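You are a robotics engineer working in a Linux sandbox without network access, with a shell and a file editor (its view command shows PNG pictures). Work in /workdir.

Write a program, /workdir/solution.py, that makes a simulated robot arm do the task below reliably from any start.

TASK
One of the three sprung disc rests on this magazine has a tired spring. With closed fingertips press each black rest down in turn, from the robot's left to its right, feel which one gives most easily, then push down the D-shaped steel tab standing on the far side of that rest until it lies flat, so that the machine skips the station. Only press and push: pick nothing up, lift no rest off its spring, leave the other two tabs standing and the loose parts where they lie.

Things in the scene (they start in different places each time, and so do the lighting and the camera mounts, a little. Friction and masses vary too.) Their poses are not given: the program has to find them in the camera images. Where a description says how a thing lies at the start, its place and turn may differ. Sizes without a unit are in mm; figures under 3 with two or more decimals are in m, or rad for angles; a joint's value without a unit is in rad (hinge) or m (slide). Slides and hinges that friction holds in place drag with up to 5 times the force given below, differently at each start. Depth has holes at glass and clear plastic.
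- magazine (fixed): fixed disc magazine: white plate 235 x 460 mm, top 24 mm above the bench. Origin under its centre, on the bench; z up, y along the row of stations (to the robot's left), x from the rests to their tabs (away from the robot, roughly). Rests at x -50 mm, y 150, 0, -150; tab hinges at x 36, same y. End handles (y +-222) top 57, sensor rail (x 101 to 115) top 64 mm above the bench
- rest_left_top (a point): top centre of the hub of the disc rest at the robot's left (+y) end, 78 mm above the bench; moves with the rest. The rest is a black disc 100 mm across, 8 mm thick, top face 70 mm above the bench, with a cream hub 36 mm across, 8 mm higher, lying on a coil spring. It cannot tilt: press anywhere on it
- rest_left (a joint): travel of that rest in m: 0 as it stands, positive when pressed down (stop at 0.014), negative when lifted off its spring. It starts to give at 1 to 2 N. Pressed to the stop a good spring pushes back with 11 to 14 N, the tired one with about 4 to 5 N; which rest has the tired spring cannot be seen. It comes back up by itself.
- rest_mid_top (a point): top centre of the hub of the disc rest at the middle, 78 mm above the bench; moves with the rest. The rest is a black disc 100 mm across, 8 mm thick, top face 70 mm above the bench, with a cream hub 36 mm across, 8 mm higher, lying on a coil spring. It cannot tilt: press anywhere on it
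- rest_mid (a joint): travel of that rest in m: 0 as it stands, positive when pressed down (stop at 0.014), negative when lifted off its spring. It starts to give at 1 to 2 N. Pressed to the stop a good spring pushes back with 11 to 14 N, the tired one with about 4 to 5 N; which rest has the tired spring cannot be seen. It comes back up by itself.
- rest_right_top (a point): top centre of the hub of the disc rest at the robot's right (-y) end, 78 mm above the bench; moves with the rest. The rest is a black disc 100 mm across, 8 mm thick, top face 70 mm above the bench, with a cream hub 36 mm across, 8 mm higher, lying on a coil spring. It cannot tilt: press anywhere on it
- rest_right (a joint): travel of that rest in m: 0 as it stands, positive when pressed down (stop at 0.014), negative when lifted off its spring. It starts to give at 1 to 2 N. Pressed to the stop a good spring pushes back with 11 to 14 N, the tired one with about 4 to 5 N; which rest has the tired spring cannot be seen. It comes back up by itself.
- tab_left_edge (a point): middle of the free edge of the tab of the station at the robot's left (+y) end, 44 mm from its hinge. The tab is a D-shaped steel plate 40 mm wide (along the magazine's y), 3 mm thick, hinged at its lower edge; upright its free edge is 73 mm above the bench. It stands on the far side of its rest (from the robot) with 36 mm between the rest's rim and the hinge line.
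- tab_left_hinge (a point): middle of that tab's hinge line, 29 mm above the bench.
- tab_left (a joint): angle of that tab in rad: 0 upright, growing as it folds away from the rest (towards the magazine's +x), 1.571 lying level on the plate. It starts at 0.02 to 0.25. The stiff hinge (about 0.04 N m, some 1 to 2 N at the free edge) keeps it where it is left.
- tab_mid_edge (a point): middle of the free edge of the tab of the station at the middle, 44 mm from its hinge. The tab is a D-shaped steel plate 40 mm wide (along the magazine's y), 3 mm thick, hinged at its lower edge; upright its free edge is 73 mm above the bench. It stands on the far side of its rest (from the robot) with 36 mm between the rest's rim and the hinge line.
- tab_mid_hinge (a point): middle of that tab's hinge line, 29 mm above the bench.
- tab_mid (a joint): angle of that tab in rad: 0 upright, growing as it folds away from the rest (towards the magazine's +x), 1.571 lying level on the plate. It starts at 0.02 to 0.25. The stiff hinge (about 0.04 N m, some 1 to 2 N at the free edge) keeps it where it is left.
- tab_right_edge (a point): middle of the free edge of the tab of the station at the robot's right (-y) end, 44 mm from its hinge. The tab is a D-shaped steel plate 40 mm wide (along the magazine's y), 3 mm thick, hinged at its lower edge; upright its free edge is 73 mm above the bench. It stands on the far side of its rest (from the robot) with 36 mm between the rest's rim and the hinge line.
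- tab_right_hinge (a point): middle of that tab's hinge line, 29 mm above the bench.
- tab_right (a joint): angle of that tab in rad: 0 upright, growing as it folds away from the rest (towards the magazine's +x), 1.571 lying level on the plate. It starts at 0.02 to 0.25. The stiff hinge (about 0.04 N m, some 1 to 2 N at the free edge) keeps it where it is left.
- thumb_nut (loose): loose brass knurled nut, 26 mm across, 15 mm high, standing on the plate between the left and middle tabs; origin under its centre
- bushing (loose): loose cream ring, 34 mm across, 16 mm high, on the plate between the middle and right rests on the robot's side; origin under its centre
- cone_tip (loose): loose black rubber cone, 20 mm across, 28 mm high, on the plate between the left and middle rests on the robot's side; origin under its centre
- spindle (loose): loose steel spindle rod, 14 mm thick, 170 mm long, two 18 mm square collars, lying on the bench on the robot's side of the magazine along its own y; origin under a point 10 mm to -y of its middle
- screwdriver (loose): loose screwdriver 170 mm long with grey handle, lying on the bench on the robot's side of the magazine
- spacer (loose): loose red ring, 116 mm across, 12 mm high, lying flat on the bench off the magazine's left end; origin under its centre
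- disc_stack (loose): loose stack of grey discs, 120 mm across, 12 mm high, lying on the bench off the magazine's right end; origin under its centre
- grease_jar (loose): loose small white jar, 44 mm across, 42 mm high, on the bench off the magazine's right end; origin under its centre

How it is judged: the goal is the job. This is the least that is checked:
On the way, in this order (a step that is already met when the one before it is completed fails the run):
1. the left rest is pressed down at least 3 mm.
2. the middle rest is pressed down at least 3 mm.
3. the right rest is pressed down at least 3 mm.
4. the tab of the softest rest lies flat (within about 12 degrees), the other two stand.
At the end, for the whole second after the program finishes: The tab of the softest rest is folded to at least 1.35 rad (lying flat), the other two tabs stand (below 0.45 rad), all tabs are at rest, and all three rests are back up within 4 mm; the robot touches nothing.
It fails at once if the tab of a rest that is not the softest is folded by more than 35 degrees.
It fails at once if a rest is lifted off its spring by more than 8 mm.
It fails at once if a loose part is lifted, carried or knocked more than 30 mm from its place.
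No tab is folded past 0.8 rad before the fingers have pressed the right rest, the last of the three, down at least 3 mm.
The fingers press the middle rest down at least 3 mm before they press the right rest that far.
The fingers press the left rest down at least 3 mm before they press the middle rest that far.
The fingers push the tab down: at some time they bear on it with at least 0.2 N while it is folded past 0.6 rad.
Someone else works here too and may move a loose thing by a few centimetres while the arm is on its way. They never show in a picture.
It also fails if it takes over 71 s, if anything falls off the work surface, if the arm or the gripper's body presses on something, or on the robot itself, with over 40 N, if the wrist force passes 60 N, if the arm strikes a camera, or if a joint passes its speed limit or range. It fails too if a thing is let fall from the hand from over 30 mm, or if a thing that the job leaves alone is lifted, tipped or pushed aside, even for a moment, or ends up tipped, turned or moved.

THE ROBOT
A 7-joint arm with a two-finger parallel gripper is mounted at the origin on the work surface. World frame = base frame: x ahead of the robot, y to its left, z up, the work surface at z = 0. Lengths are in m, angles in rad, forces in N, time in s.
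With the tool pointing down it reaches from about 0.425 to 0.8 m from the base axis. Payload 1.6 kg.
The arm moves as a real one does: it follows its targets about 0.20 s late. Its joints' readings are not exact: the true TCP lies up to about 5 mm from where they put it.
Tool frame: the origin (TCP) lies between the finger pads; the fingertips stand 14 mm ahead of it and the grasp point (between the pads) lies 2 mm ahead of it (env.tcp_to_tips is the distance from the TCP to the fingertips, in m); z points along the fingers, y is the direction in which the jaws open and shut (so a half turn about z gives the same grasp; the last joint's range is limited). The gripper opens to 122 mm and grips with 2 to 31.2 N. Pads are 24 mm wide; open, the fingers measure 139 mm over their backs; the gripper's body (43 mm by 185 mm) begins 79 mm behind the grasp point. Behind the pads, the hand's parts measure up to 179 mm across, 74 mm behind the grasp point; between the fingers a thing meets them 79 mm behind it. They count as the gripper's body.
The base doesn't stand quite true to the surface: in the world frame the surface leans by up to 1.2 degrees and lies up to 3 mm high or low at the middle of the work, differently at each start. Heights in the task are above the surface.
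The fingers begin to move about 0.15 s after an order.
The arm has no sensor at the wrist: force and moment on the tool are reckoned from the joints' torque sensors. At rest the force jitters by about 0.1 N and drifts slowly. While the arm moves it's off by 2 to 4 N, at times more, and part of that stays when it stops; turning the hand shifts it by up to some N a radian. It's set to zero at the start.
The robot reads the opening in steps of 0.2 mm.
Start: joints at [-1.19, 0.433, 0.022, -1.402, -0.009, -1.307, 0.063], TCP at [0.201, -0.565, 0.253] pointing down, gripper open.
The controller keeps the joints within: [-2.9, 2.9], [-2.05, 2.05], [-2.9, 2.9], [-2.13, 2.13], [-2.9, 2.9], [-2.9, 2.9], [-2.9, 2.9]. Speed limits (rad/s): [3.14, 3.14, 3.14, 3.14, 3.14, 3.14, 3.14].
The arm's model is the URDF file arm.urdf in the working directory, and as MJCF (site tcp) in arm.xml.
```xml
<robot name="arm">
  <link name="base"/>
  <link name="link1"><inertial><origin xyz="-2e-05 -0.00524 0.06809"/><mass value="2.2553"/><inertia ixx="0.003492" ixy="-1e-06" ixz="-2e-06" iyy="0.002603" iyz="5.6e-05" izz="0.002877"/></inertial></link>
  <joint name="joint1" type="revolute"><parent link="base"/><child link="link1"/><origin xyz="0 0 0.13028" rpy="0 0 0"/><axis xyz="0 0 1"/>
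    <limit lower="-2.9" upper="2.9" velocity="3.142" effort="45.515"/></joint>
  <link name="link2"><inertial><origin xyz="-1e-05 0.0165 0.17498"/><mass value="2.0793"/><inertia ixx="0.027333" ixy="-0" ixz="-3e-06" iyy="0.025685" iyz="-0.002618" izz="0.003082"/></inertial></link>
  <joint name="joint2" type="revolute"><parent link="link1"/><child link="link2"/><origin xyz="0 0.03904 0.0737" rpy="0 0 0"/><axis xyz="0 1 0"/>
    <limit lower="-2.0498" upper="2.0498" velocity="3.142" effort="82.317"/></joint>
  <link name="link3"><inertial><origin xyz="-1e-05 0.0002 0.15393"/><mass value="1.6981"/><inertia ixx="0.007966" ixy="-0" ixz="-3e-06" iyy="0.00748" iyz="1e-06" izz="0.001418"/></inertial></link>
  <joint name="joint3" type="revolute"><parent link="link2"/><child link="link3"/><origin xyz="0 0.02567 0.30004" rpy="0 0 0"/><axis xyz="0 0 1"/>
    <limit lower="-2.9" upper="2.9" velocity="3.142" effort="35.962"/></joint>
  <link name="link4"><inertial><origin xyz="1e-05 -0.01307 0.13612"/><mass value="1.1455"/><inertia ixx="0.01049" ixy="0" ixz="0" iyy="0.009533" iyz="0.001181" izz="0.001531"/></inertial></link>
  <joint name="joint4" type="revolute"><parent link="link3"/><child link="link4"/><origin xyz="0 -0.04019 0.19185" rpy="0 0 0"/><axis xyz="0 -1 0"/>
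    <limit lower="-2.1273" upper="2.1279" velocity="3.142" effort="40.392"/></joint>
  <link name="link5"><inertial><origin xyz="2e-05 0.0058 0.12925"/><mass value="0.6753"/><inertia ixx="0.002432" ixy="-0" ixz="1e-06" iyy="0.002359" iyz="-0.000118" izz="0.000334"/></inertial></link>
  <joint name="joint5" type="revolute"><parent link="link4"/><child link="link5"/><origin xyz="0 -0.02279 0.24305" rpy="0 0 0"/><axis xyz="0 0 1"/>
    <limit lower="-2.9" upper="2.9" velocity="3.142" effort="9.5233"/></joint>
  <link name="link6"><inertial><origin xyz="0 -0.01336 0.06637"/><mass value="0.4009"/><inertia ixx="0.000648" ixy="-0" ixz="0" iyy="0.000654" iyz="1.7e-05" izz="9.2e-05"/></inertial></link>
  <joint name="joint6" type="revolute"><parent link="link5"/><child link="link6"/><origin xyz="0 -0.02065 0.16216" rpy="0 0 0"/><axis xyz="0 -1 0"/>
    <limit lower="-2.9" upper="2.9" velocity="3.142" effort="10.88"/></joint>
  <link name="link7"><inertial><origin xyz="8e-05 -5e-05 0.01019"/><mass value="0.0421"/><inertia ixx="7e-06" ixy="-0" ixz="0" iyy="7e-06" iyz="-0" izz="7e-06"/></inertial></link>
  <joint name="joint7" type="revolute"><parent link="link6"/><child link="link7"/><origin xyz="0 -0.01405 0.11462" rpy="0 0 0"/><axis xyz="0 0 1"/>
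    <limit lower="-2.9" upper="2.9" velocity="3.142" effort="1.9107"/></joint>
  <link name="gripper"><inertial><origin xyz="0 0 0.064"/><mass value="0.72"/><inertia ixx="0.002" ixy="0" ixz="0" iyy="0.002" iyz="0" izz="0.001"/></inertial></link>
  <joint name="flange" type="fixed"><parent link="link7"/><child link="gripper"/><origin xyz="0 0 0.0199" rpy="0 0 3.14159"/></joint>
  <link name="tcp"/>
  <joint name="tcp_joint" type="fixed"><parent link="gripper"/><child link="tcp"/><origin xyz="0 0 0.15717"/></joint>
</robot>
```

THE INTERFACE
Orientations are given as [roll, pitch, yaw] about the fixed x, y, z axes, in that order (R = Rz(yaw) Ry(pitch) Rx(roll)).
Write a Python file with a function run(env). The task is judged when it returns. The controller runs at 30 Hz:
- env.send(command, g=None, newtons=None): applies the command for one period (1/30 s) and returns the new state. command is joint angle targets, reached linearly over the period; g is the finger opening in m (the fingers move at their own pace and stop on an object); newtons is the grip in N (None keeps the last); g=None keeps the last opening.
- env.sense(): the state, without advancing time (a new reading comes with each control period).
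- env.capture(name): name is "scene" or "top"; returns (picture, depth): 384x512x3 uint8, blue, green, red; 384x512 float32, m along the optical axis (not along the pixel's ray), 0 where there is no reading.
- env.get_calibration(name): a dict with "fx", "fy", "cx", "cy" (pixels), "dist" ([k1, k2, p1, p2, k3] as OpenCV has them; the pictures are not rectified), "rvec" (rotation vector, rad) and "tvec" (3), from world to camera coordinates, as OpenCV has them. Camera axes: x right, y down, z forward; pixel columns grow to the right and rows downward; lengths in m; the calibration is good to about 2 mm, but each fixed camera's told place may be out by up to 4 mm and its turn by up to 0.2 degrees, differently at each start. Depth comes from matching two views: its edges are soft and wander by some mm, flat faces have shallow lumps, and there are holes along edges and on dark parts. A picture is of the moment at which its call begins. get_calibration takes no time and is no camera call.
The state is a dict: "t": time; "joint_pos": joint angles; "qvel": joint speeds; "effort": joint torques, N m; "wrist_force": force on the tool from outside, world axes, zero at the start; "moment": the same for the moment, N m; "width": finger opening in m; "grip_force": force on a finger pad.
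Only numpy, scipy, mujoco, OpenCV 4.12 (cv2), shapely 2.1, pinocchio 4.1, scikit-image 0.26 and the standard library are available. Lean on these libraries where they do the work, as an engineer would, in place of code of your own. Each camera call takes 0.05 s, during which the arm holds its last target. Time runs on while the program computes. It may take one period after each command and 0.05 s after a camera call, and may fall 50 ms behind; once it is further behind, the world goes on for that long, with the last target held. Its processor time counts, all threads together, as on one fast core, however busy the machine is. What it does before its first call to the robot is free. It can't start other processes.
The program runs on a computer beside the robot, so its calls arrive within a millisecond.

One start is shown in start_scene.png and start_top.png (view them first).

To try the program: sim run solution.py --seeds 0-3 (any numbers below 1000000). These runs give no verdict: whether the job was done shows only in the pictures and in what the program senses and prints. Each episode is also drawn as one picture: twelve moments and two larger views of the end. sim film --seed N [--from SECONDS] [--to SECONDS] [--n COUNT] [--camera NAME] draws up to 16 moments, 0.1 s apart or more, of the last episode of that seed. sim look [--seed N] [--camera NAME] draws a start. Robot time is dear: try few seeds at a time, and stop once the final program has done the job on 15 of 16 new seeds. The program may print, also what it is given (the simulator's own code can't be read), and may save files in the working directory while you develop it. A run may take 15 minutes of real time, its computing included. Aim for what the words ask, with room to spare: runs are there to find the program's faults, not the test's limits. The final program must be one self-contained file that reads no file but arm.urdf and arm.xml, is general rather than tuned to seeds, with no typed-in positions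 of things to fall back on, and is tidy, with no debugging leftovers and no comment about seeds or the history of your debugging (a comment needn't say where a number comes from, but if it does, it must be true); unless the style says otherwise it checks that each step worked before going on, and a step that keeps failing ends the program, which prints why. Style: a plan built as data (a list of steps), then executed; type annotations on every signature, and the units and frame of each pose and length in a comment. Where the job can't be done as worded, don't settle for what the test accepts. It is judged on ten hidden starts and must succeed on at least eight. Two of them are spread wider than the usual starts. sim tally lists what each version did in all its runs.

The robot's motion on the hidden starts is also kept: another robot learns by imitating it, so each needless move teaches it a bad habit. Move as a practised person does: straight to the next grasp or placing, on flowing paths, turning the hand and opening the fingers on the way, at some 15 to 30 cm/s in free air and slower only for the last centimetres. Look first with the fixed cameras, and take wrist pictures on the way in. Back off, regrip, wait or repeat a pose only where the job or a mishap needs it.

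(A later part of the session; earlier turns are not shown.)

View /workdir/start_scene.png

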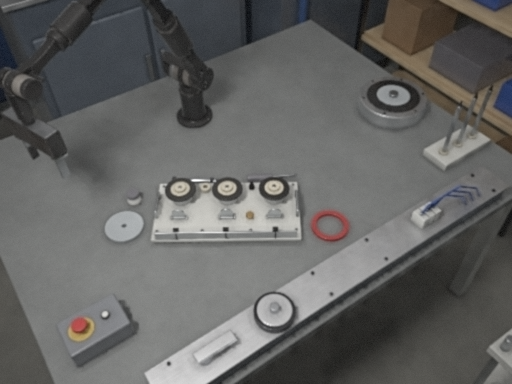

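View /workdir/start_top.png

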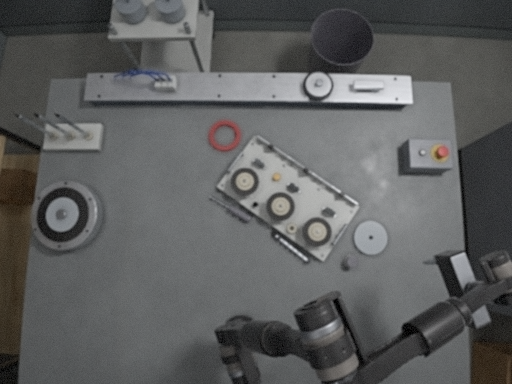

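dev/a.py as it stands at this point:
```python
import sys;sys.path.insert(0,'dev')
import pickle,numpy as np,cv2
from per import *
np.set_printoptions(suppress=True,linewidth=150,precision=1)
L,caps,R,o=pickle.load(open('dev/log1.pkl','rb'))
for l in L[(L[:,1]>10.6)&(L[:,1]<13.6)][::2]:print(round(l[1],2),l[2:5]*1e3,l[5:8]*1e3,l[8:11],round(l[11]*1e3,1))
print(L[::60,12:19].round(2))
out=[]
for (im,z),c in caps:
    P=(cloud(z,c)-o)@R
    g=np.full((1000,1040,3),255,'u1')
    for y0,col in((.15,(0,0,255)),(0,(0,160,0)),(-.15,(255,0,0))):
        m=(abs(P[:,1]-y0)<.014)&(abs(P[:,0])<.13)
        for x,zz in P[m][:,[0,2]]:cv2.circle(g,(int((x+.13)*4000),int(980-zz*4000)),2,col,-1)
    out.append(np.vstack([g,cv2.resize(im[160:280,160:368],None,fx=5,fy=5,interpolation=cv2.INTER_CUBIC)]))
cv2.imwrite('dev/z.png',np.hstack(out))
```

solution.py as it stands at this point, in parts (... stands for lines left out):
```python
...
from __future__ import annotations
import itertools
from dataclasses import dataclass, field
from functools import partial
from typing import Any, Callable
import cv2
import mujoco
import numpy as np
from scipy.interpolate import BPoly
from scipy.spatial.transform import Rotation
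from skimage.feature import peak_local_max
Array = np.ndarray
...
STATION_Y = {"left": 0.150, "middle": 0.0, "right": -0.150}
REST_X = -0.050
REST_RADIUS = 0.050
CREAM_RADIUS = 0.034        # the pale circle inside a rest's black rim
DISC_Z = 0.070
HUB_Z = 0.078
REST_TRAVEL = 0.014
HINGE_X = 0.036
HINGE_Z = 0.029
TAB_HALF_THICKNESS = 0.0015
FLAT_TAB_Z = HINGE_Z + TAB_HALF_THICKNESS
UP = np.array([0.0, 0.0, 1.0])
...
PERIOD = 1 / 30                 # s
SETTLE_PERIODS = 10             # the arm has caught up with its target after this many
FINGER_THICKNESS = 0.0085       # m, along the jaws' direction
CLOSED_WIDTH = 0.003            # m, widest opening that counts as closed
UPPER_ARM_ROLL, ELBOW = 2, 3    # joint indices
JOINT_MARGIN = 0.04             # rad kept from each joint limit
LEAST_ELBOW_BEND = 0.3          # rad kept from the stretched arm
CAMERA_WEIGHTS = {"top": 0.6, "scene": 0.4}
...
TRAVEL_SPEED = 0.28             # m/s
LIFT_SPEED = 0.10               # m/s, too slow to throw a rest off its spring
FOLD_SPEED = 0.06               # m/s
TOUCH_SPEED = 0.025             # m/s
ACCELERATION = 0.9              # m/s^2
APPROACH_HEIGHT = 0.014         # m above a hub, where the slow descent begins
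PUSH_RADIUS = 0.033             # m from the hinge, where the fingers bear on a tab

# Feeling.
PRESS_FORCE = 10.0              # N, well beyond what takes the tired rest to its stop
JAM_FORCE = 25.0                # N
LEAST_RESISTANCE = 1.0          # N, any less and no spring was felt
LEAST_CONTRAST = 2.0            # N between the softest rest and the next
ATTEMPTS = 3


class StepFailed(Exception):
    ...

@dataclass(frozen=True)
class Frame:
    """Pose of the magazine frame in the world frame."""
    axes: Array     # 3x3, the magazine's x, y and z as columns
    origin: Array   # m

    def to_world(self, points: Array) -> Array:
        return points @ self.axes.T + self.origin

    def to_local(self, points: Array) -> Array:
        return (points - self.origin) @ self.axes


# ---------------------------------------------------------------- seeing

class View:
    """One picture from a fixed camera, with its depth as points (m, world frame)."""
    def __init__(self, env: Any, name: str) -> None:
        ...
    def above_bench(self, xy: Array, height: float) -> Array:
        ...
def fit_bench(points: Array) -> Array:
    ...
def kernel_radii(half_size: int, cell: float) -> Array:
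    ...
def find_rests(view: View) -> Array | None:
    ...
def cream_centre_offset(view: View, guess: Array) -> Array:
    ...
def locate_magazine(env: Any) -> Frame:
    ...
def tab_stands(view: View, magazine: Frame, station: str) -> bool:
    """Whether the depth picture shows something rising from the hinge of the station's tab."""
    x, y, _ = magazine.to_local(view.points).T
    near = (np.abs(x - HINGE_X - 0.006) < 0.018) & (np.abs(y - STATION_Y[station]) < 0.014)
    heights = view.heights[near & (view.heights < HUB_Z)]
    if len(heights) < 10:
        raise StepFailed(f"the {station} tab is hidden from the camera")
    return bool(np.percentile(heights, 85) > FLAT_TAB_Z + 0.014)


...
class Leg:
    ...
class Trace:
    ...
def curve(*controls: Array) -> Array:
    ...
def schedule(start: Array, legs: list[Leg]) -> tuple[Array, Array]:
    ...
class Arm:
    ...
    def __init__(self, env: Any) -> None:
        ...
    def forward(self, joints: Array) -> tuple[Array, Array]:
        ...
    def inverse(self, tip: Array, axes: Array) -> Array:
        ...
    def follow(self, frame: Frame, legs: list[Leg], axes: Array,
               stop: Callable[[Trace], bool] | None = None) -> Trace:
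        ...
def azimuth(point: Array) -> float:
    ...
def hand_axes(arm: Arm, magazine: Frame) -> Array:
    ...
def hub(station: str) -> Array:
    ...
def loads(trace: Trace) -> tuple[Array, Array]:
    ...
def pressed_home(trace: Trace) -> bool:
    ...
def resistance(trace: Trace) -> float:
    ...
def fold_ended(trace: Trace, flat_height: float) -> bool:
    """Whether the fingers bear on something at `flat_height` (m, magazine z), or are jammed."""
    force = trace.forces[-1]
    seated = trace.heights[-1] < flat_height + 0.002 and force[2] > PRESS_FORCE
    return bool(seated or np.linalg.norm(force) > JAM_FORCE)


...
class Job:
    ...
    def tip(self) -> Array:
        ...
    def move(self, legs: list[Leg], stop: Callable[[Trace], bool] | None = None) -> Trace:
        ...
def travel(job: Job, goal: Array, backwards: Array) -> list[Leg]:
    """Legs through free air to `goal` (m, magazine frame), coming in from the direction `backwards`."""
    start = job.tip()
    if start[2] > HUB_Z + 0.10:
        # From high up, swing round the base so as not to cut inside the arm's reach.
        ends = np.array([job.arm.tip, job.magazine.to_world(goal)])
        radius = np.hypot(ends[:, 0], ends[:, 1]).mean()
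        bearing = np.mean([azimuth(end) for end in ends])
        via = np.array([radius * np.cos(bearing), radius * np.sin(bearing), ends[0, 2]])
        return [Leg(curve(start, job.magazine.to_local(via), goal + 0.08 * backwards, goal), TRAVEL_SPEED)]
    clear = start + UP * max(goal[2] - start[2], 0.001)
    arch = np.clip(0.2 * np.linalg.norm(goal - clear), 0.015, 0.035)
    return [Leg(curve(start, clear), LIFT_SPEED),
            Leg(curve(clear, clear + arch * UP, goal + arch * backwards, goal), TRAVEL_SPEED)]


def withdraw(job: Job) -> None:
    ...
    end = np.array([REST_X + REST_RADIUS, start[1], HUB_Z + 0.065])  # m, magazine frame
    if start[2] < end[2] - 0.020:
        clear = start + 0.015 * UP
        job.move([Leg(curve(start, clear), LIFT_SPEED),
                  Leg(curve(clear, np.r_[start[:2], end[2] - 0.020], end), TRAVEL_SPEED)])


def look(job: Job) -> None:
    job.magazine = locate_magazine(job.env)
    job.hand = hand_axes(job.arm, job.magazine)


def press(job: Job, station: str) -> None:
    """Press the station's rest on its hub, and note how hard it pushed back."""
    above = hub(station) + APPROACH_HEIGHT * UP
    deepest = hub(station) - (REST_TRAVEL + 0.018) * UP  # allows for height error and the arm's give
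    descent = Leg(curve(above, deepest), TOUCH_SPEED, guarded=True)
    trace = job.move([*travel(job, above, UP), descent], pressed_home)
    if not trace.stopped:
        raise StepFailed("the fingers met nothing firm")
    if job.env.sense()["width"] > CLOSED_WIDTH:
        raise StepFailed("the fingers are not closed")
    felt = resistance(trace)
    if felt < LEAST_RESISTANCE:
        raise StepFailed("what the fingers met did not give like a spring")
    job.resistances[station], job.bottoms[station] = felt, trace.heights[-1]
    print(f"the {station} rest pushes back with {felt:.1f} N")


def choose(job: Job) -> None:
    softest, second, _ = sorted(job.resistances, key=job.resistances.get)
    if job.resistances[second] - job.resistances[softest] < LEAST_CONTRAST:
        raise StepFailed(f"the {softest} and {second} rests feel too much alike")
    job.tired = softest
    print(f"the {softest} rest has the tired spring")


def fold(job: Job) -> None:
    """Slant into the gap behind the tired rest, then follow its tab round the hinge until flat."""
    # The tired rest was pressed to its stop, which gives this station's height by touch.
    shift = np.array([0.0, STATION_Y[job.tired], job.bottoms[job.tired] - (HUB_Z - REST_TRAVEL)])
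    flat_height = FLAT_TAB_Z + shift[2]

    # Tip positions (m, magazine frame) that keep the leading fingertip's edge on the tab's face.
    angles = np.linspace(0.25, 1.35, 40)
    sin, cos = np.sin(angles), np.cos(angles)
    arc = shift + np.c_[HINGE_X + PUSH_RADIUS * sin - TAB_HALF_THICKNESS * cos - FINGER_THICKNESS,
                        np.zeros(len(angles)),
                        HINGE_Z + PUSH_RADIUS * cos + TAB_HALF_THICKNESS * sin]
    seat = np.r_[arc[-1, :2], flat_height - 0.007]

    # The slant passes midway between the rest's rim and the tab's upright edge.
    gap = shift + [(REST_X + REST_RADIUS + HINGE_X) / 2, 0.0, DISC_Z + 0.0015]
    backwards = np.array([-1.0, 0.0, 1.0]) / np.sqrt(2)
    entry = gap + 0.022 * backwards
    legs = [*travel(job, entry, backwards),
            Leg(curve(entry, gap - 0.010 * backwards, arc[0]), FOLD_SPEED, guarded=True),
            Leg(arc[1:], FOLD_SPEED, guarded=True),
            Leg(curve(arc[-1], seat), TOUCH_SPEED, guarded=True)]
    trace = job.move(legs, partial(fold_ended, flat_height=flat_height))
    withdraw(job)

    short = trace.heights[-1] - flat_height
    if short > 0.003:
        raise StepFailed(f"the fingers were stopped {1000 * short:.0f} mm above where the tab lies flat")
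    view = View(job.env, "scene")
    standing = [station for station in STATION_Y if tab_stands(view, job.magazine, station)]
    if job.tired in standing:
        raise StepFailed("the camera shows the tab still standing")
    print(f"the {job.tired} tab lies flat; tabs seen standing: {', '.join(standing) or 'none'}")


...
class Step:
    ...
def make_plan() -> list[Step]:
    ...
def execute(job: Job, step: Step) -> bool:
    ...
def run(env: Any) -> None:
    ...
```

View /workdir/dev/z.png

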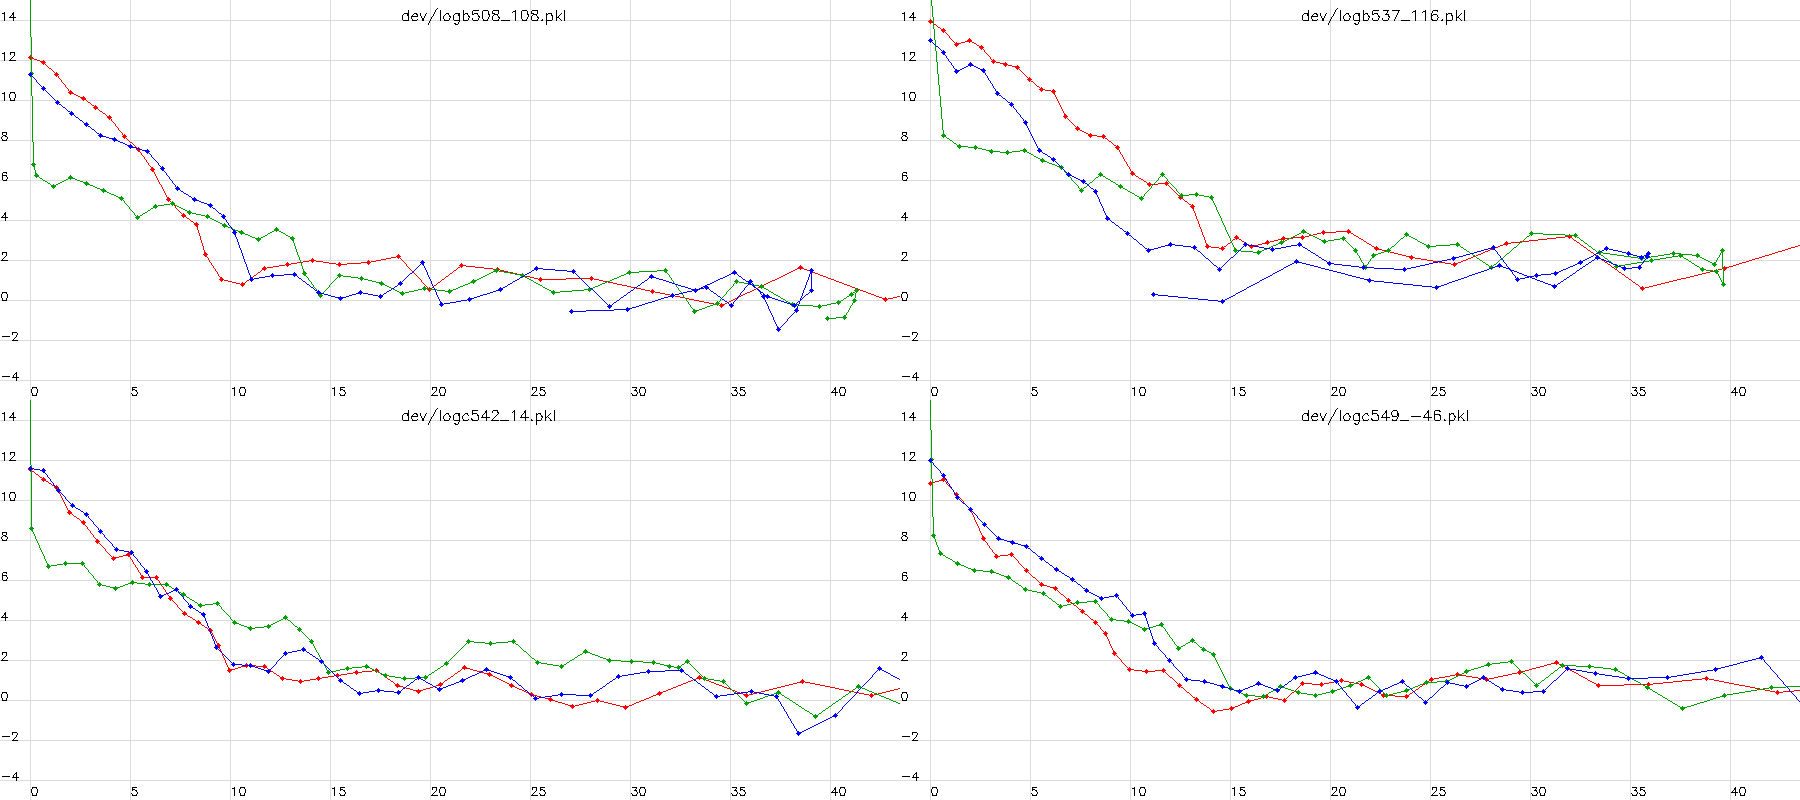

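```bash
cd /workdir; python3 - <<'E'
s=open('solution.py').read()
def rep(a,b):
    global s
    assert s.count(a)==1,a
    s=s.replace(a,b)
rep("PRESS_FORCE = 10.0              # N, well beyond what takes the tired rest to its stop\n","PRESS_FORCE = 12.0              # N, well beyond what takes the tired rest to its stop\nSEAT_FORCE = 10.0               # N, on a tab that lies flat\n")
rep("force[2] > PRESS_FORCE","force[2] > SEAT_FORCE")
rep('''    if len(heights) < 10:
        raise StepFailed(f"the {station} tab is hidden from the camera")
    return bool(np.percentile(heights, 85) > FLAT_TAB_Z + 0.014)
''','''    return len(heights) >= 10 and bool(np.percentile(heights, 85) > FLAT_TAB_Z + 0.014)
''')
rep('''    short = trace.heights[-1] - flat_height
    if short > 0.003:
        raise StepFailed(f"the fingers were stopped {1000 * short:.0f} mm above where the tab lies flat")
''','''    off_level = trace.heights[-1] - flat_height  # m, positive upwards
    report = f"the fingers stopped {1000 * off_level:+.1f} mm from a flat tab's level"
    if not -0.005 < off_level < 0.003:
        raise StepFailed(report)
''')
rep('''tab lies flat; tabs seen standing''','''tab lies flat: {report}; tabs seen standing''')
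rep('''def look(job: Job) -> None:
''','''def look(job: Job) -> None:
    """Find the magazine and settle which way round to hold the hand."""
''')
rep('''def choose(job: Job) -> None:
''','''def choose(job: Job) -> None:
    """Name the rest that pushed back least, provided it stands out from the others."""
''')
rep('''    def to_world(self, points: Array) -> Array:
''','''    def to_world(self, points: Array) -> Array:
        """Points in m, from the magazine frame to the world frame."""
''')
rep('''    def to_local(self, points: Array) -> Array:
''','''    def to_local(self, points: Array) -> Array:
        """Points in m, from the world frame to the magazine frame."""
''')
rep("    above = hub(station) + APPROACH_HEIGHT * UP\n","    # Tip positions in m, magazine frame; the deepest allows for height error and the arm's give.\n    above = hub(station) + APPROACH_HEIGHT * UP\n")
rep("  # allows for height error and the arm's give\n","\n")
rep("job.bottoms[job.tired] - (HUB_Z - REST_TRAVEL)])\n    flat_height = FLAT_TAB_Z + shift[2]\n","job.bottoms[job.tired] - (HUB_Z - REST_TRAVEL)])\n    flat_height = FLAT_TAB_Z + shift[2]  # m, magazine z\n")
rep("    # The slant passes midway between the rest's rim and the tab's upright edge.","    # The slant (m, magazine frame) passes midway between the rest's rim and the tab's upright edge.")
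rep("        via = np.array([radius * np.cos(bearing), radius * np.sin(bearing), ends[0, 2]])\n","        via = np.array([radius * np.cos(bearing), radius * np.sin(bearing), ends[0, 2]])  # m, world frame\n")
rep("    clear = start + UP * max(","    # Otherwise lift straight off, then arch over (m, magazine frame).\n    clear = start + UP * max(")
open('solution.py','w').write(s)
E
sim run solution.py --seeds 100-107
```

```text
seed 100: ran (15.39 s, 0.11 s of it while the program computed)
  peaks (forces smoothed over 0.04 s; joint_speed as a share of its limit): {'wrist_N': 23.41, 'joint_speed': 0.3}
  printed:
    the left rest pushes back with 11.0 N
    the middle rest pushes back with 10.8 N
    the right rest pushes back with 4.6 N
    the right rest has the tired spring
    the right tab lies flat: the fingers stopped +0.4 mm from a flat tab's level; tabs seen standing: left, middle
seed 101: ran (15.17 s, 0.12 s of it while the program computed)
  peaks (forces smoothed over 0.04 s; joint_speed as a share of its limit): {'wrist_N': 32.6, 'joint_speed': 0.3}
  printed:
    the left rest pushes back with 10.8 N
    the middle rest pushes back with 10.7 N
    the right rest pushes back with 4.5 N
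    the right rest has the tired spring
    the right tab lies flat: the fingers stopped +0.2 mm from a flat tab's level; tabs seen standing: left, middle
seed 102: ran (16.42 s, 0.11 s of it while the program computed)
  peaks (forces smoothed over 0.04 s; joint_speed as a share of its limit): {'wrist_N': 23.23, 'joint_speed': 0.22}
  printed:
    the left rest pushes back with 3.9 N
    the middle rest pushes back with 11.2 N
    the right rest pushes back with 10.9 N
    the left rest has the tired spring
    the left tab lies flat: the fingers stopped +0.3 mm from a flat tab's level; tabs seen standing: middle, right
seed 103: ran (14.59 s, 0.11 s of it while the program computed)
  peaks (forces smoothed over 0.04 s; joint_speed as a share of its limit): {'wrist_N': 31.12, 'joint_speed': 0.24}
  printed:
    the left rest pushes back with 11.1 N
    the middle rest pushes back with 10.7 N
    the right rest pushes back with 4.5 N
    the right rest has the tired spring
    the right tab lies flat: the fingers stopped +0.4 mm from a flat tab's level; tabs seen standing: left, middle
seed 104: ran (14.13 s, 0.05 s of it while the program computed)
  peaks (forces smoothed over 0.04 s; joint_speed as a share of its limit): {'wrist_N': 21.61, 'joint_speed': 0.26}
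  printed:
    the left rest pushes back with 11.0 N
    the middle rest pushes back with 11.6 N
    the right rest pushes back with 5.3 N
    the right rest has the tired spring
    the right tab lies flat: the fingers stopped +0.6 mm from a flat tab's level; tabs seen standing: left, middle
seed 105: ran (16.21 s, 0.06 s of it while the program computed)
  peaks (forces smoothed over 0.04 s; joint_speed as a share of its limit): {'wrist_N': 24.63, 'joint_speed': 0.22}
  printed:
    the left rest pushes back with 5.5 N
    the middle rest pushes back with 11.0 N
    the right rest pushes back with 11.6 N
    the left rest has the tired spring
    the left tab lies flat: the fingers stopped +0.4 mm from a flat tab's level; tabs seen standing: middle, right
seed 106: ran (15.74 s, 0.06 s of it while the program computed)
  peaks (forces smoothed over 0.04 s; joint_speed as a share of its limit): {'wrist_N': 27.87, 'joint_speed': 0.27}
  printed:
    the left rest pushes back with 11.2 N
    the middle rest pushes back with 5.2 N
    the right rest pushes back with 11.0 N
    the middle rest has the tired spring
    the middle tab lies flat: the fingers stopped +0.6 mm from a flat tab's level; tabs seen standing: left, right
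seed 107: ran (14.27 s, 0.05 s of it while the program computed)
  peaks (forces smoothed over 0.04 s; joint_speed as a share of its limit): {'wrist_N': 32.08, 'joint_speed': 0.22}
  printed:
    the left rest pushes back with 10.1 N
    the middle rest pushes back with 10.3 N
    the right rest pushes back with 4.3 N
    the right rest has the tired spring
    the right tab lies flat: the fingers stopped +0.7 mm from a flat tab's level; tabs seen standing: middle
seed 100 drawn, picture: /workdir/pics/film_30_100.png
seed 101 drawn, picture: /workdir/pics/film_30_101.png
seed 102 drawn, picture: /workdir/pics/film_30_102.png
seed 103 drawn, picture: /workdir/pics/film_30_103.png
seed 104 drawn, picture: /workdir/pics/film_30_104.png
seed 105 drawn, picture: /workdir/pics/film_30_105.png
seed 106 drawn, picture: /workdir/pics/film_30_106.png
seed 107 drawn, picture: /workdir/pics/film_30_107.png
8 run
```

View /workdir/pics/film_30_107.png

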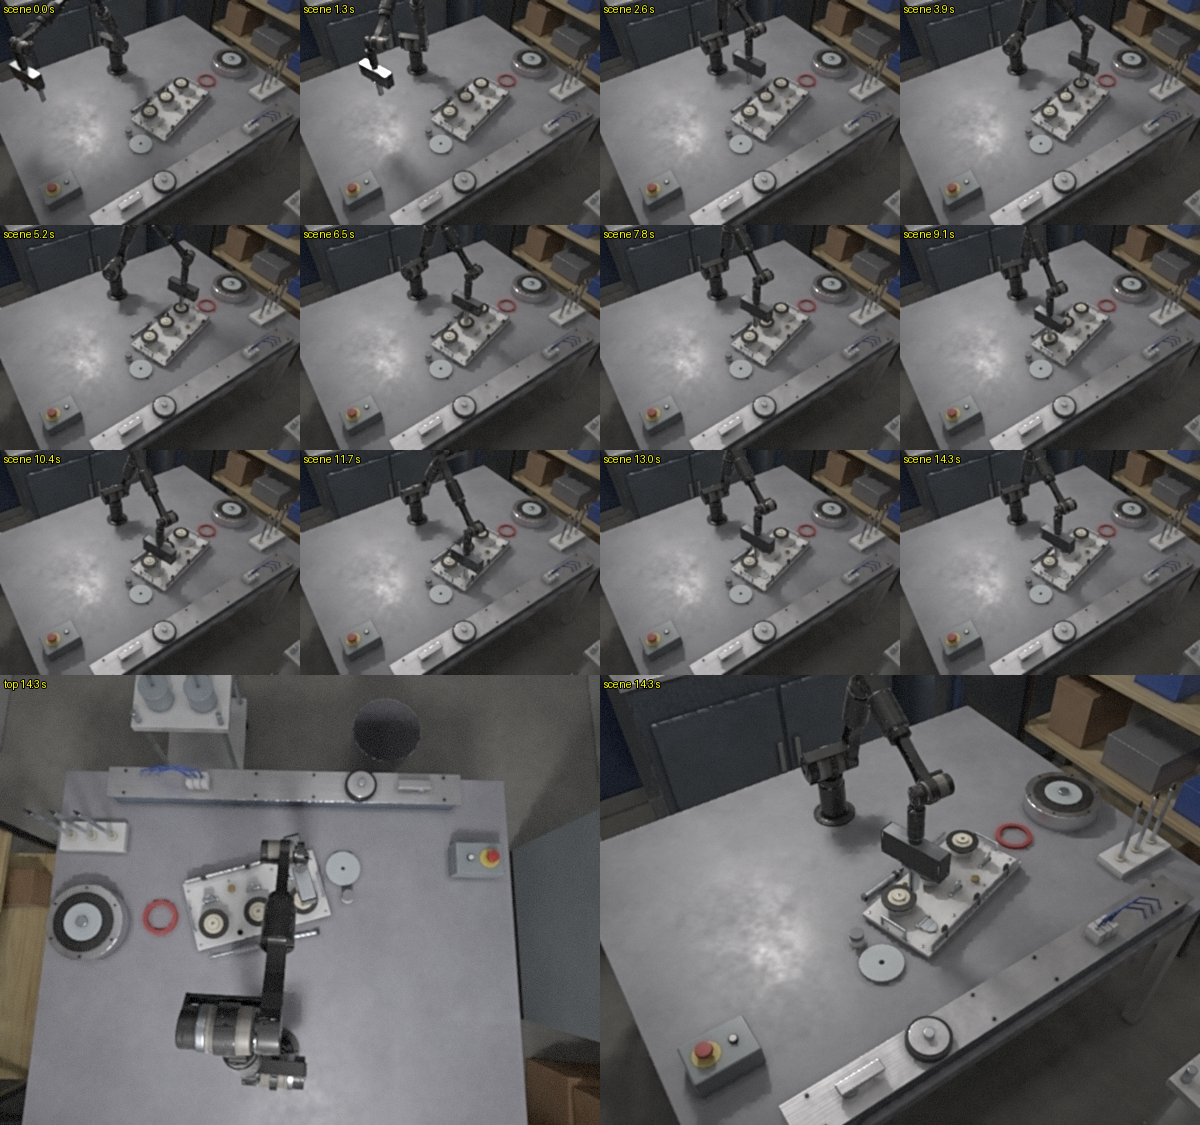

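```bash
cd /workdir; sim run solution.py --seeds 108-115 | grep -v drawn
python3 - <<'E'
import cv2,glob,numpy as np
T=[]
for s in range(100,116):
    im=cv2.imread(glob.glob(f'pics/film_*_{s}.png')[0]);t=cv2.resize(im[810:1010,790:1060],None,fx=1.9,fy=1.9,interpolation=cv2.INTER_CUBIC);cv2.putText(t,str(s),(5,20),0,.7,(0,255,255),2);T.append(t)
cv2.imwrite('dev/z.png',np.vstack([np.hstack(T[i:i+4]) for i in range(0,16,4)]))
im=cv2.imread('pics/film_30_107.png')
cv2.imwrite('dev/y.png',cv2.resize(np.hstack([im[820:970,160:360],im[820:970,840:1040]]),None,fx=4.5,fy=4.5,interpolation=cv2.INTER_CUBIC))
E
```

View /workdir/dev/y.png

View /workdir/dev/z.png

```text
seed 108: ran (16.32 s, 0.11 s of it while the program computed)
  peaks (forces smoothed over 0.04 s; joint_speed as a share of its limit): {'wrist_N': 20.53, 'joint_speed': 0.24}
  printed:
    the left rest pushes back with 4.9 N
    the middle rest pushes back with 11.4 N
    the right rest pushes back with 10.7 N
    the left rest has the tired spring
    the left tab lies flat: the fingers stopped +0.7 mm from a flat tab's level; tabs seen standing: middle, right
seed 109: ran (15.23 s, 0.12 s of it while the program computed)
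  peaks (forces smoothed over 0.04 s; joint_speed as a share of its limit): {'wrist_N': 20.43, 'joint_speed': 0.26}
  printed:
    the left rest pushes back with 11.1 N
    the middle rest pushes back with 5.8 N
    the right rest pushes back with 10.8 N
    the middle rest has the tired spring
    the middle tab lies flat: the fingers stopped +0.4 mm from a flat tab's level; tabs seen standing: left, right
seed 110: ran (16.0 s, 0.12 s of it while the program computed)
  peaks (forces smoothed over 0.04 s; joint_speed as a share of its limit): {'wrist_N': 26.2, 'joint_speed': 0.27}
  printed:
    the left rest pushes back with 4.7 N
    the middle rest pushes back with 11.1 N
    the right rest pushes back with 10.5 N
    the left rest has the tired spring
    the left tab lies flat: the fingers stopped +0.7 mm from a flat tab's level; tabs seen standing: middle, right
seed 111: ran (14.59 s, 0.11 s of it while the program computed)
  peaks (forces smoothed over 0.04 s; joint_speed as a share of its limit): {'wrist_N': 25.48, 'joint_speed': 0.31}
  printed:
    the left rest pushes back with 11.0 N
    the middle rest pushes back with 10.2 N
    the right rest pushes back with 6.2 N
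    the right rest has the tired spring
    the right tab lies flat: the fingers stopped +0.5 mm from a flat tab's level; tabs seen standing: left, middle
seed 112: ran (15.27 s, 0.06 s of it while the program computed)
  peaks (forces smoothed over 0.04 s; joint_speed as a share of its limit): {'wrist_N': 30.73, 'joint_speed': 0.28}
  printed:
    the left rest pushes back with 9.7 N
    the middle rest pushes back with 11.1 N
    the right rest pushes back with 4.1 N
    the right rest has the tired spring
    the right tab lies flat: the fingers stopped +0.5 mm from a flat tab's level; tabs seen standing: left, middle
seed 113: ran (15.27 s, 0.05 s of it while the program computed)
  peaks (forces smoothed over 0.04 s; joint_speed as a share of its limit): {'wrist_N': 28.65, 'joint_speed': 0.24}
  printed:
    the left rest pushes back with 11.0 N
    the middle rest pushes back with 4.4 N
    the right rest pushes back with 10.7 N
    the middle rest has the tired spring
    the middle tab lies flat: the fingers stopped +0.6 mm from a flat tab's level; tabs seen standing: left, right
seed 114: ran (16.19 s, 0.11 s of it while the program computed)
  peaks (forces smoothed over 0.04 s; joint_speed as a share of its limit): {'wrist_N': 25.02, 'joint_speed': 0.26}
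  printed:
    the left rest pushes back with 4.7 N
    the middle rest pushes back with 10.8 N
    the right rest pushes back with 10.7 N
    the left rest has the tired spring
    the left tab lies flat: the fingers stopped +0.5 mm from a flat tab's level; tabs seen standing: middle, right
seed 115: ran (15.61 s, 0.06 s of it while the program computed)
  peaks (forces smoothed over 0.04 s; joint_speed as a share of its limit): {'wrist_N': 25.52, 'joint_speed': 0.3}
  printed:
    the left rest pushes back with 4.1 N
    the middle rest pushes back with 11.1 N
    the right rest pushes back with 10.7 N
    the left rest has the tired spring
    the left tab lies flat: the fingers stopped +0.3 mm from a flat tab's level; tabs seen standing: middle, right
8 run
```

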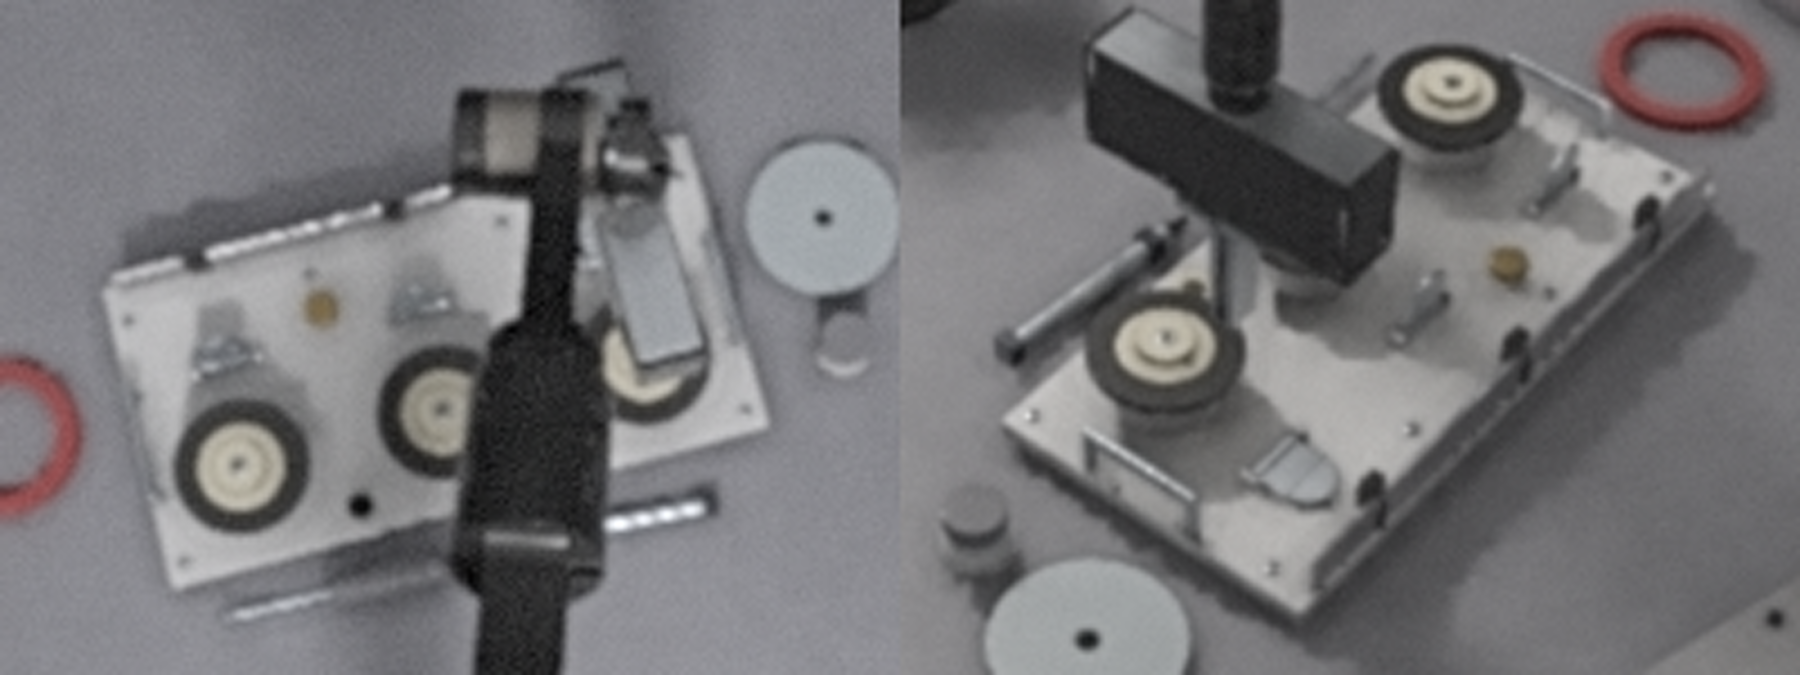

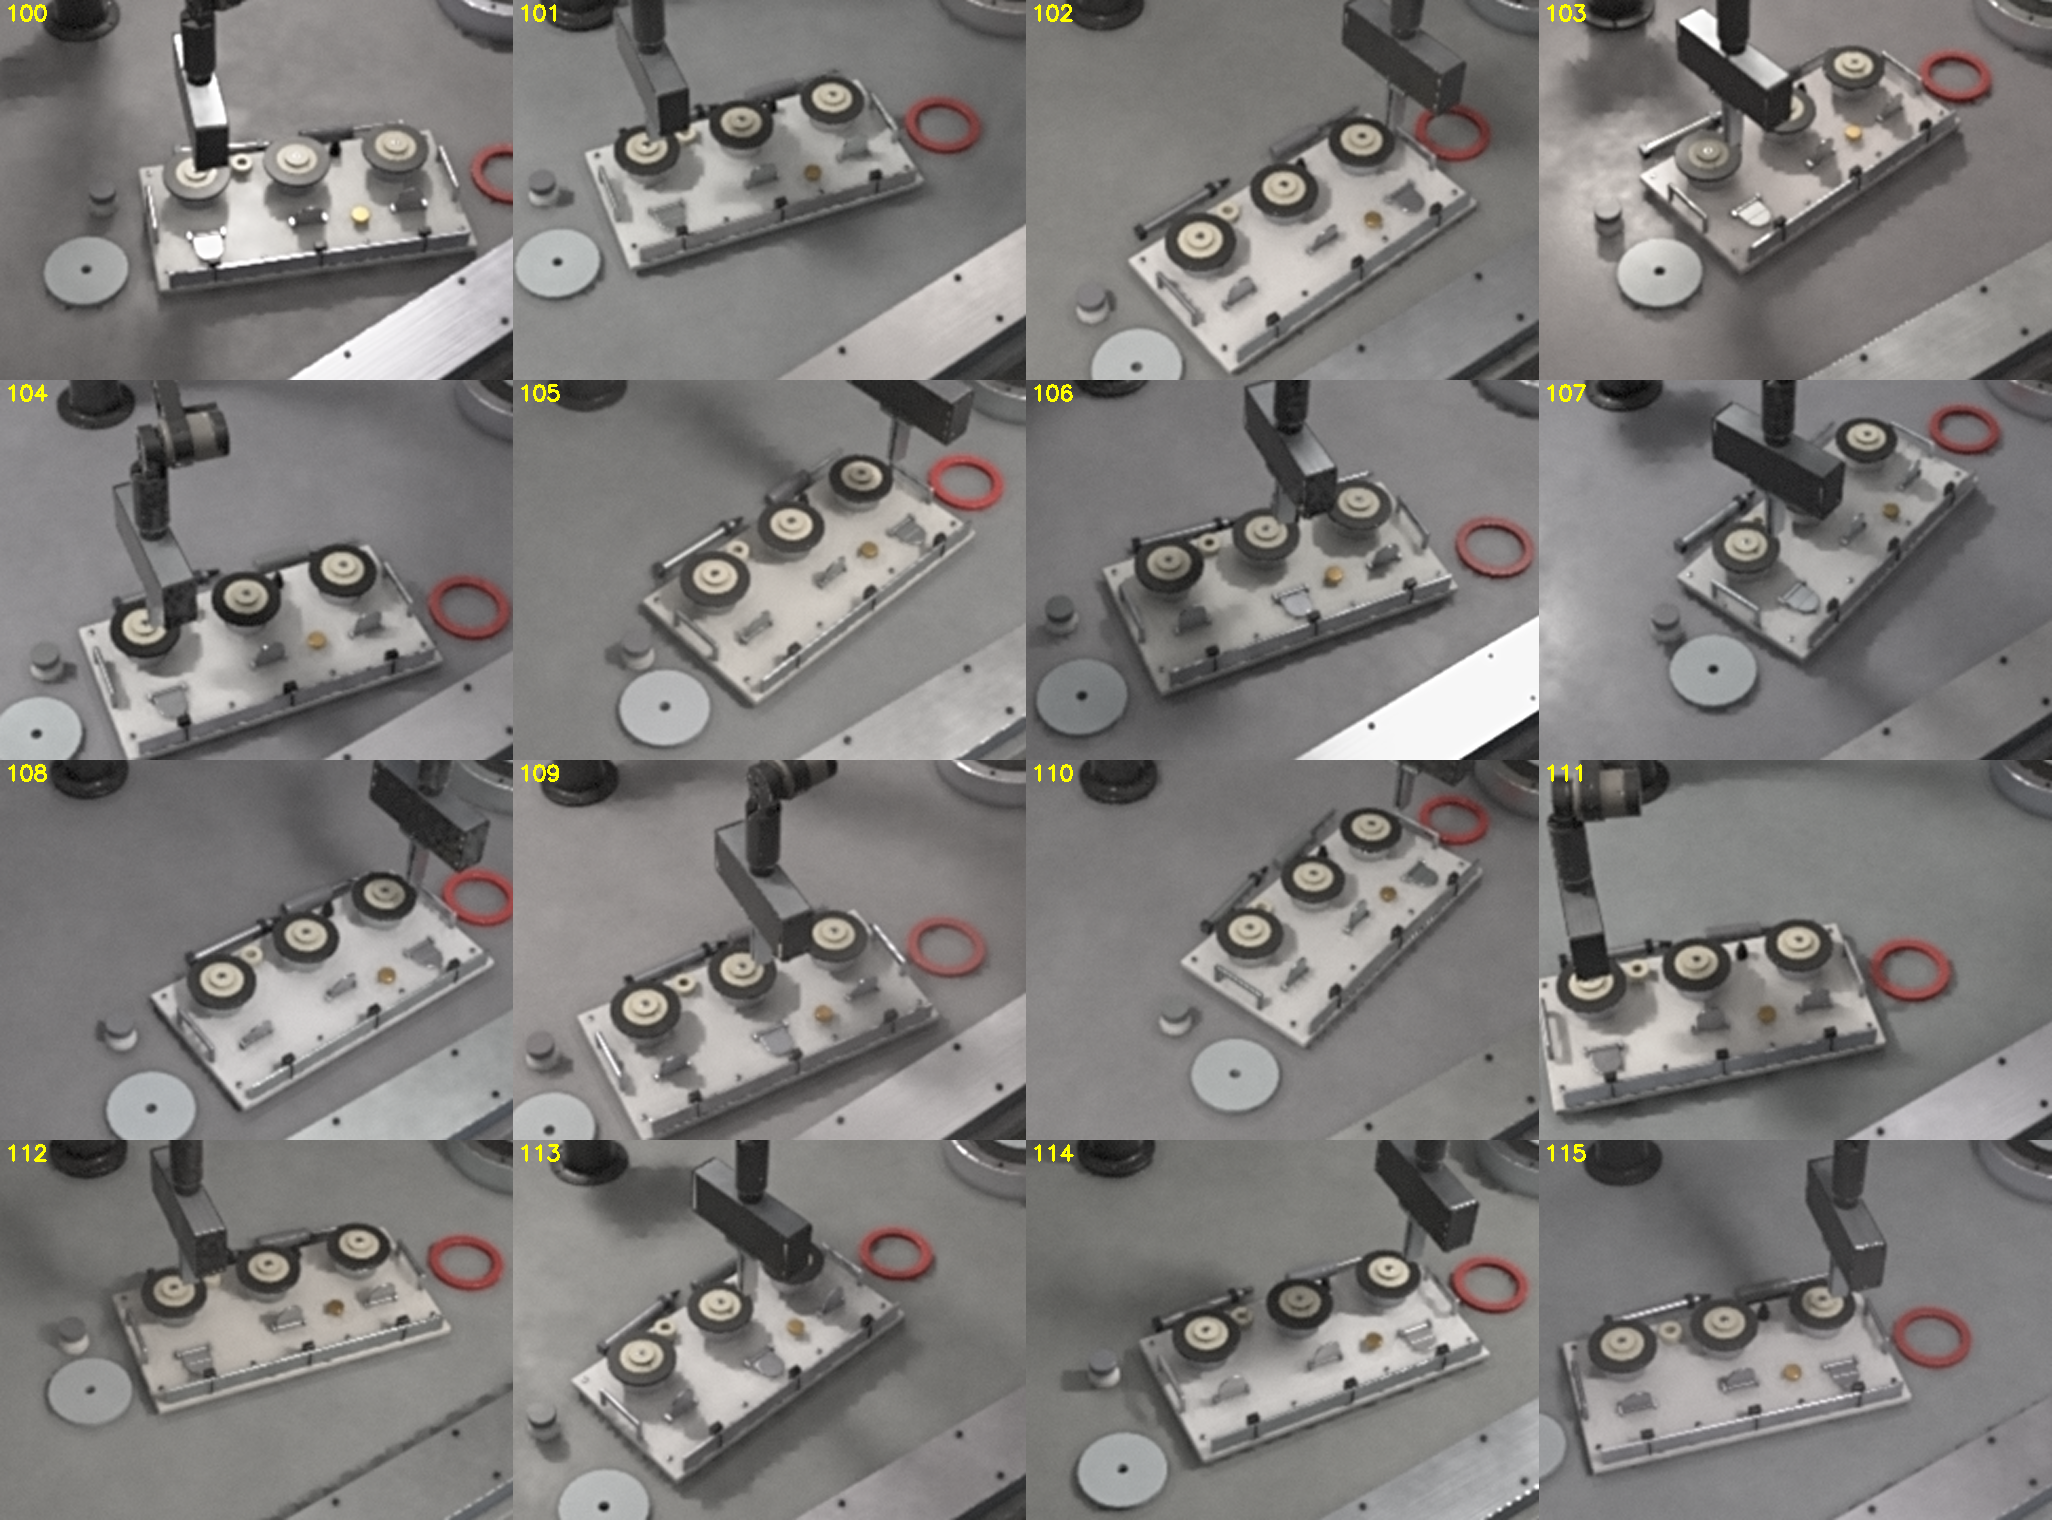

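```bash
cd /workdir; sim tally | tail -12; python3 -m pyflakes solution.py 2>&1 | head -5; grep -n -i "seed\|debug\|dev/" solution.py; sed -n '318,450p' solution.py; rm -rf __pycache__
```

```text
version 1, dev/grab.py: 12 runs, on seeds 0-11; peak wrist force 2 N, highest fall 0 mm, largest shift of a thing to be left alone 0 mm
version 2, dev/base.py: 2 runs, on seeds 0-1; peak wrist force 15 N, highest fall 0 mm, largest shift of a thing to be left alone 0 mm
version 3, dev/t_a.py: 4 runs, on seeds 0-3; peak wrist force 26 N, highest fall 0 mm, largest shift of a thing to be left alone 0 mm
version 4, dev/t_b.py: 2 runs, on seeds 4-5; peak wrist force 26 N, highest fall 0 mm, largest shift of a thing to be left alone 0 mm
version 5, dev/t_c.py: 2 runs, on seeds 6-7; peak wrist force 24 N, highest fall 0 mm, largest shift of a thing to be left alone 0 mm
version 6, solution.py as it stands: 16 runs, on seeds 100-115; peak wrist force 33 N, highest fall 0 mm, largest shift of a thing to be left alone 0 mm

def hub(station: str) -> Array:
    """Top centre of the station's hub (m, magazine frame)."""
    return np.array([REST_X, STATION_Y[station], HUB_Z])


# ---------------------------------------------------------------- feeling

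def loads(trace: Trace) -> tuple[Array, Array]:
    """For the descent in `trace`: heights above its end (m) and upward loads on the fingers (N).

    The force reading is biased while the arm moves, so its zero is taken from the same
    descent, just higher than any rest can reach.
    """
    apex = int(np.argmax(trace.heights))
    above = np.array(trace.heights[apex:]) - trace.heights[-1]
    upward = np.array(trace.forces[apex:])[:, 2]
    in_air = upward[above > REST_TRAVEL + 0.002][-10:]
    return above, upward - np.median(in_air if len(in_air) else upward)


def pressed_home(trace: Trace) -> bool:
    """Whether the load has reached the pressing force for two periods running."""
    return bool(loads(trace)[1][-2:].min() > PRESS_FORCE)


def resistance(trace: Trace) -> float:
    """Mean load (N) over the last millimetres of a press, short of where a stop may take it."""
    above, load = loads(trace)
    on_spring = load[(above > 0.0005) & (above < 0.0035)]
    return float(on_spring.mean()) if len(on_spring) else 0.0


def fold_ended(trace: Trace, flat_height: float) -> bool:
    """Whether the fingers bear on something at `flat_height` (m, magazine z), or are jammed."""
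    force = trace.forces[-1]
    seated = trace.heights[-1] < flat_height + 0.002 and force[2] > SEAT_FORCE
    return bool(seated or np.linalg.norm(force) > JAM_FORCE)


# ---------------------------------------------------------------- the steps

@dataclass
class Job:
    """The robot and what has been learnt so far."""
    env: Any
    arm: Arm
    magazine: Frame | None = None
    hand: Array | None = None                                       # 3x3 tool axes, world frame
    resistances: dict[str, float] = field(default_factory=dict)     # N
    bottoms: dict[str, float] = field(default_factory=dict)         # m, magazine z where each press ended
    tired: str | None = None

    def tip(self) -> Array:
        """The tip's last target (m, magazine frame)."""
        return self.magazine.to_local(self.arm.tip)

    def move(self, legs: list[Leg], stop: Callable[[Trace], bool] | None = None) -> Trace:
        return self.arm.follow(self.magazine, legs, self.hand, stop)


def travel(job: Job, goal: Array, backwards: Array) -> list[Leg]:
    """Legs through free air to `goal` (m, magazine frame), coming in from the direction `backwards`."""
    start = job.tip()
    if start[2] > HUB_Z + 0.10:
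        # From high up, swing round the base so as not to cut inside the arm's reach.
        ends = np.array([job.arm.tip, job.magazine.to_world(goal)])
        radius = np.hypot(ends[:, 0], ends[:, 1]).mean()
        bearing = np.mean([azimuth(end) for end in ends])
        via = np.array([radius * np.cos(bearing), radius * np.sin(bearing), ends[0, 2]])  # m, world frame
        return [Leg(curve(start, job.magazine.to_local(via), goal + 0.08 * backwards, goal), TRAVEL_SPEED)]
    # Otherwise lift straight off, then arch over (m, magazine frame).
    clear = start + UP * max(goal[2] - start[2], 0.001)
    arch = np.clip(0.2 * np.linalg.norm(goal - clear), 0.015, 0.035)
    return [Leg(curve(start, clear), LIFT_SPEED),
            Leg(curve(clear, clear + arch * UP, goal + arch * backwards, goal), TRAVEL_SPEED)]


def withdraw(job: Job) -> None:
    """Lift the fingers off and draw them back over the rests, out of the scene camera's way."""
    start = job.tip()
    end = np.array([REST_X + REST_RADIUS, start[1], HUB_Z + 0.065])  # m, magazine frame
    if start[2] < end[2] - 0.020:
        clear = start + 0.015 * UP
        job.move([Leg(curve(start, clear), LIFT_SPEED),
                  Leg(curve(clear, np.r_[start[:2], end[2] - 0.020], end), TRAVEL_SPEED)])


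def look(job: Job) -> None:
    """Find the magazine and settle which way round to hold the hand."""
    job.magazine = locate_magazine(job.env)
    job.hand = hand_axes(job.arm, job.magazine)


def press(job: Job, station: str) -> None:
    """Press the station's rest on its hub, and note how hard it pushed back."""
    # Tip positions in m, magazine frame; the deepest allows for height error and the arm's give.
    above = hub(station) + APPROACH_HEIGHT * UP
    deepest = hub(station) - (REST_TRAVEL + 0.018) * UP
    descent = Leg(curve(above, deepest), TOUCH_SPEED, guarded=True)
    trace = job.move([*travel(job, above, UP), descent], pressed_home)
    if not trace.stopped:
        raise StepFailed("the fingers met nothing firm")
    if job.env.sense()["width"] > CLOSED_WIDTH:
        raise StepFailed("the fingers are not closed")
    felt = resistance(trace)
    if felt < LEAST_RESISTANCE:
        raise StepFailed("what the fingers met did not give like a spring")
    job.resistances[station], job.bottoms[station] = felt, trace.heights[-1]
    print(f"the {station} rest pushes back with {felt:.1f} N")


def choose(job: Job) -> None:
    """Name the rest that pushed back least, provided it stands out from the others."""
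    softest, second, _ = sorted(job.resistances, key=job.resistances.get)
    if job.resistances[second] - job.resistances[softest] < LEAST_CONTRAST:
        raise StepFailed(f"the {softest} and {second} rests feel too much alike")
    job.tired = softest
    print(f"the {softest} rest has the tired spring")


def fold(job: Job) -> None:
    """Slant into the gap behind the tired rest, then follow its tab round the hinge until flat."""
    # The tired rest was pressed to its stop, which gives this station's height by touch.
    shift = np.array([0.0, STATION_Y[job.tired], job.bottoms[job.tired] - (HUB_Z - REST_TRAVEL)])
    flat_height = FLAT_TAB_Z + shift[2]  # m, magazine z

    # Tip positions (m, magazine frame) that keep the leading fingertip's edge on the tab's face.
    angles = np.linspace(0.25, 1.35, 40)
    sin, cos = np.sin(angles), np.cos(angles)
    arc = shift + np.c_[HINGE_X + PUSH_RADIUS * sin - TAB_HALF_THICKNESS * cos - FINGER_THICKNESS,
                        np.zeros(len(angles)),
                        HINGE_Z + PUSH_RADIUS * cos + TAB_HALF_THICKNESS * sin]
```

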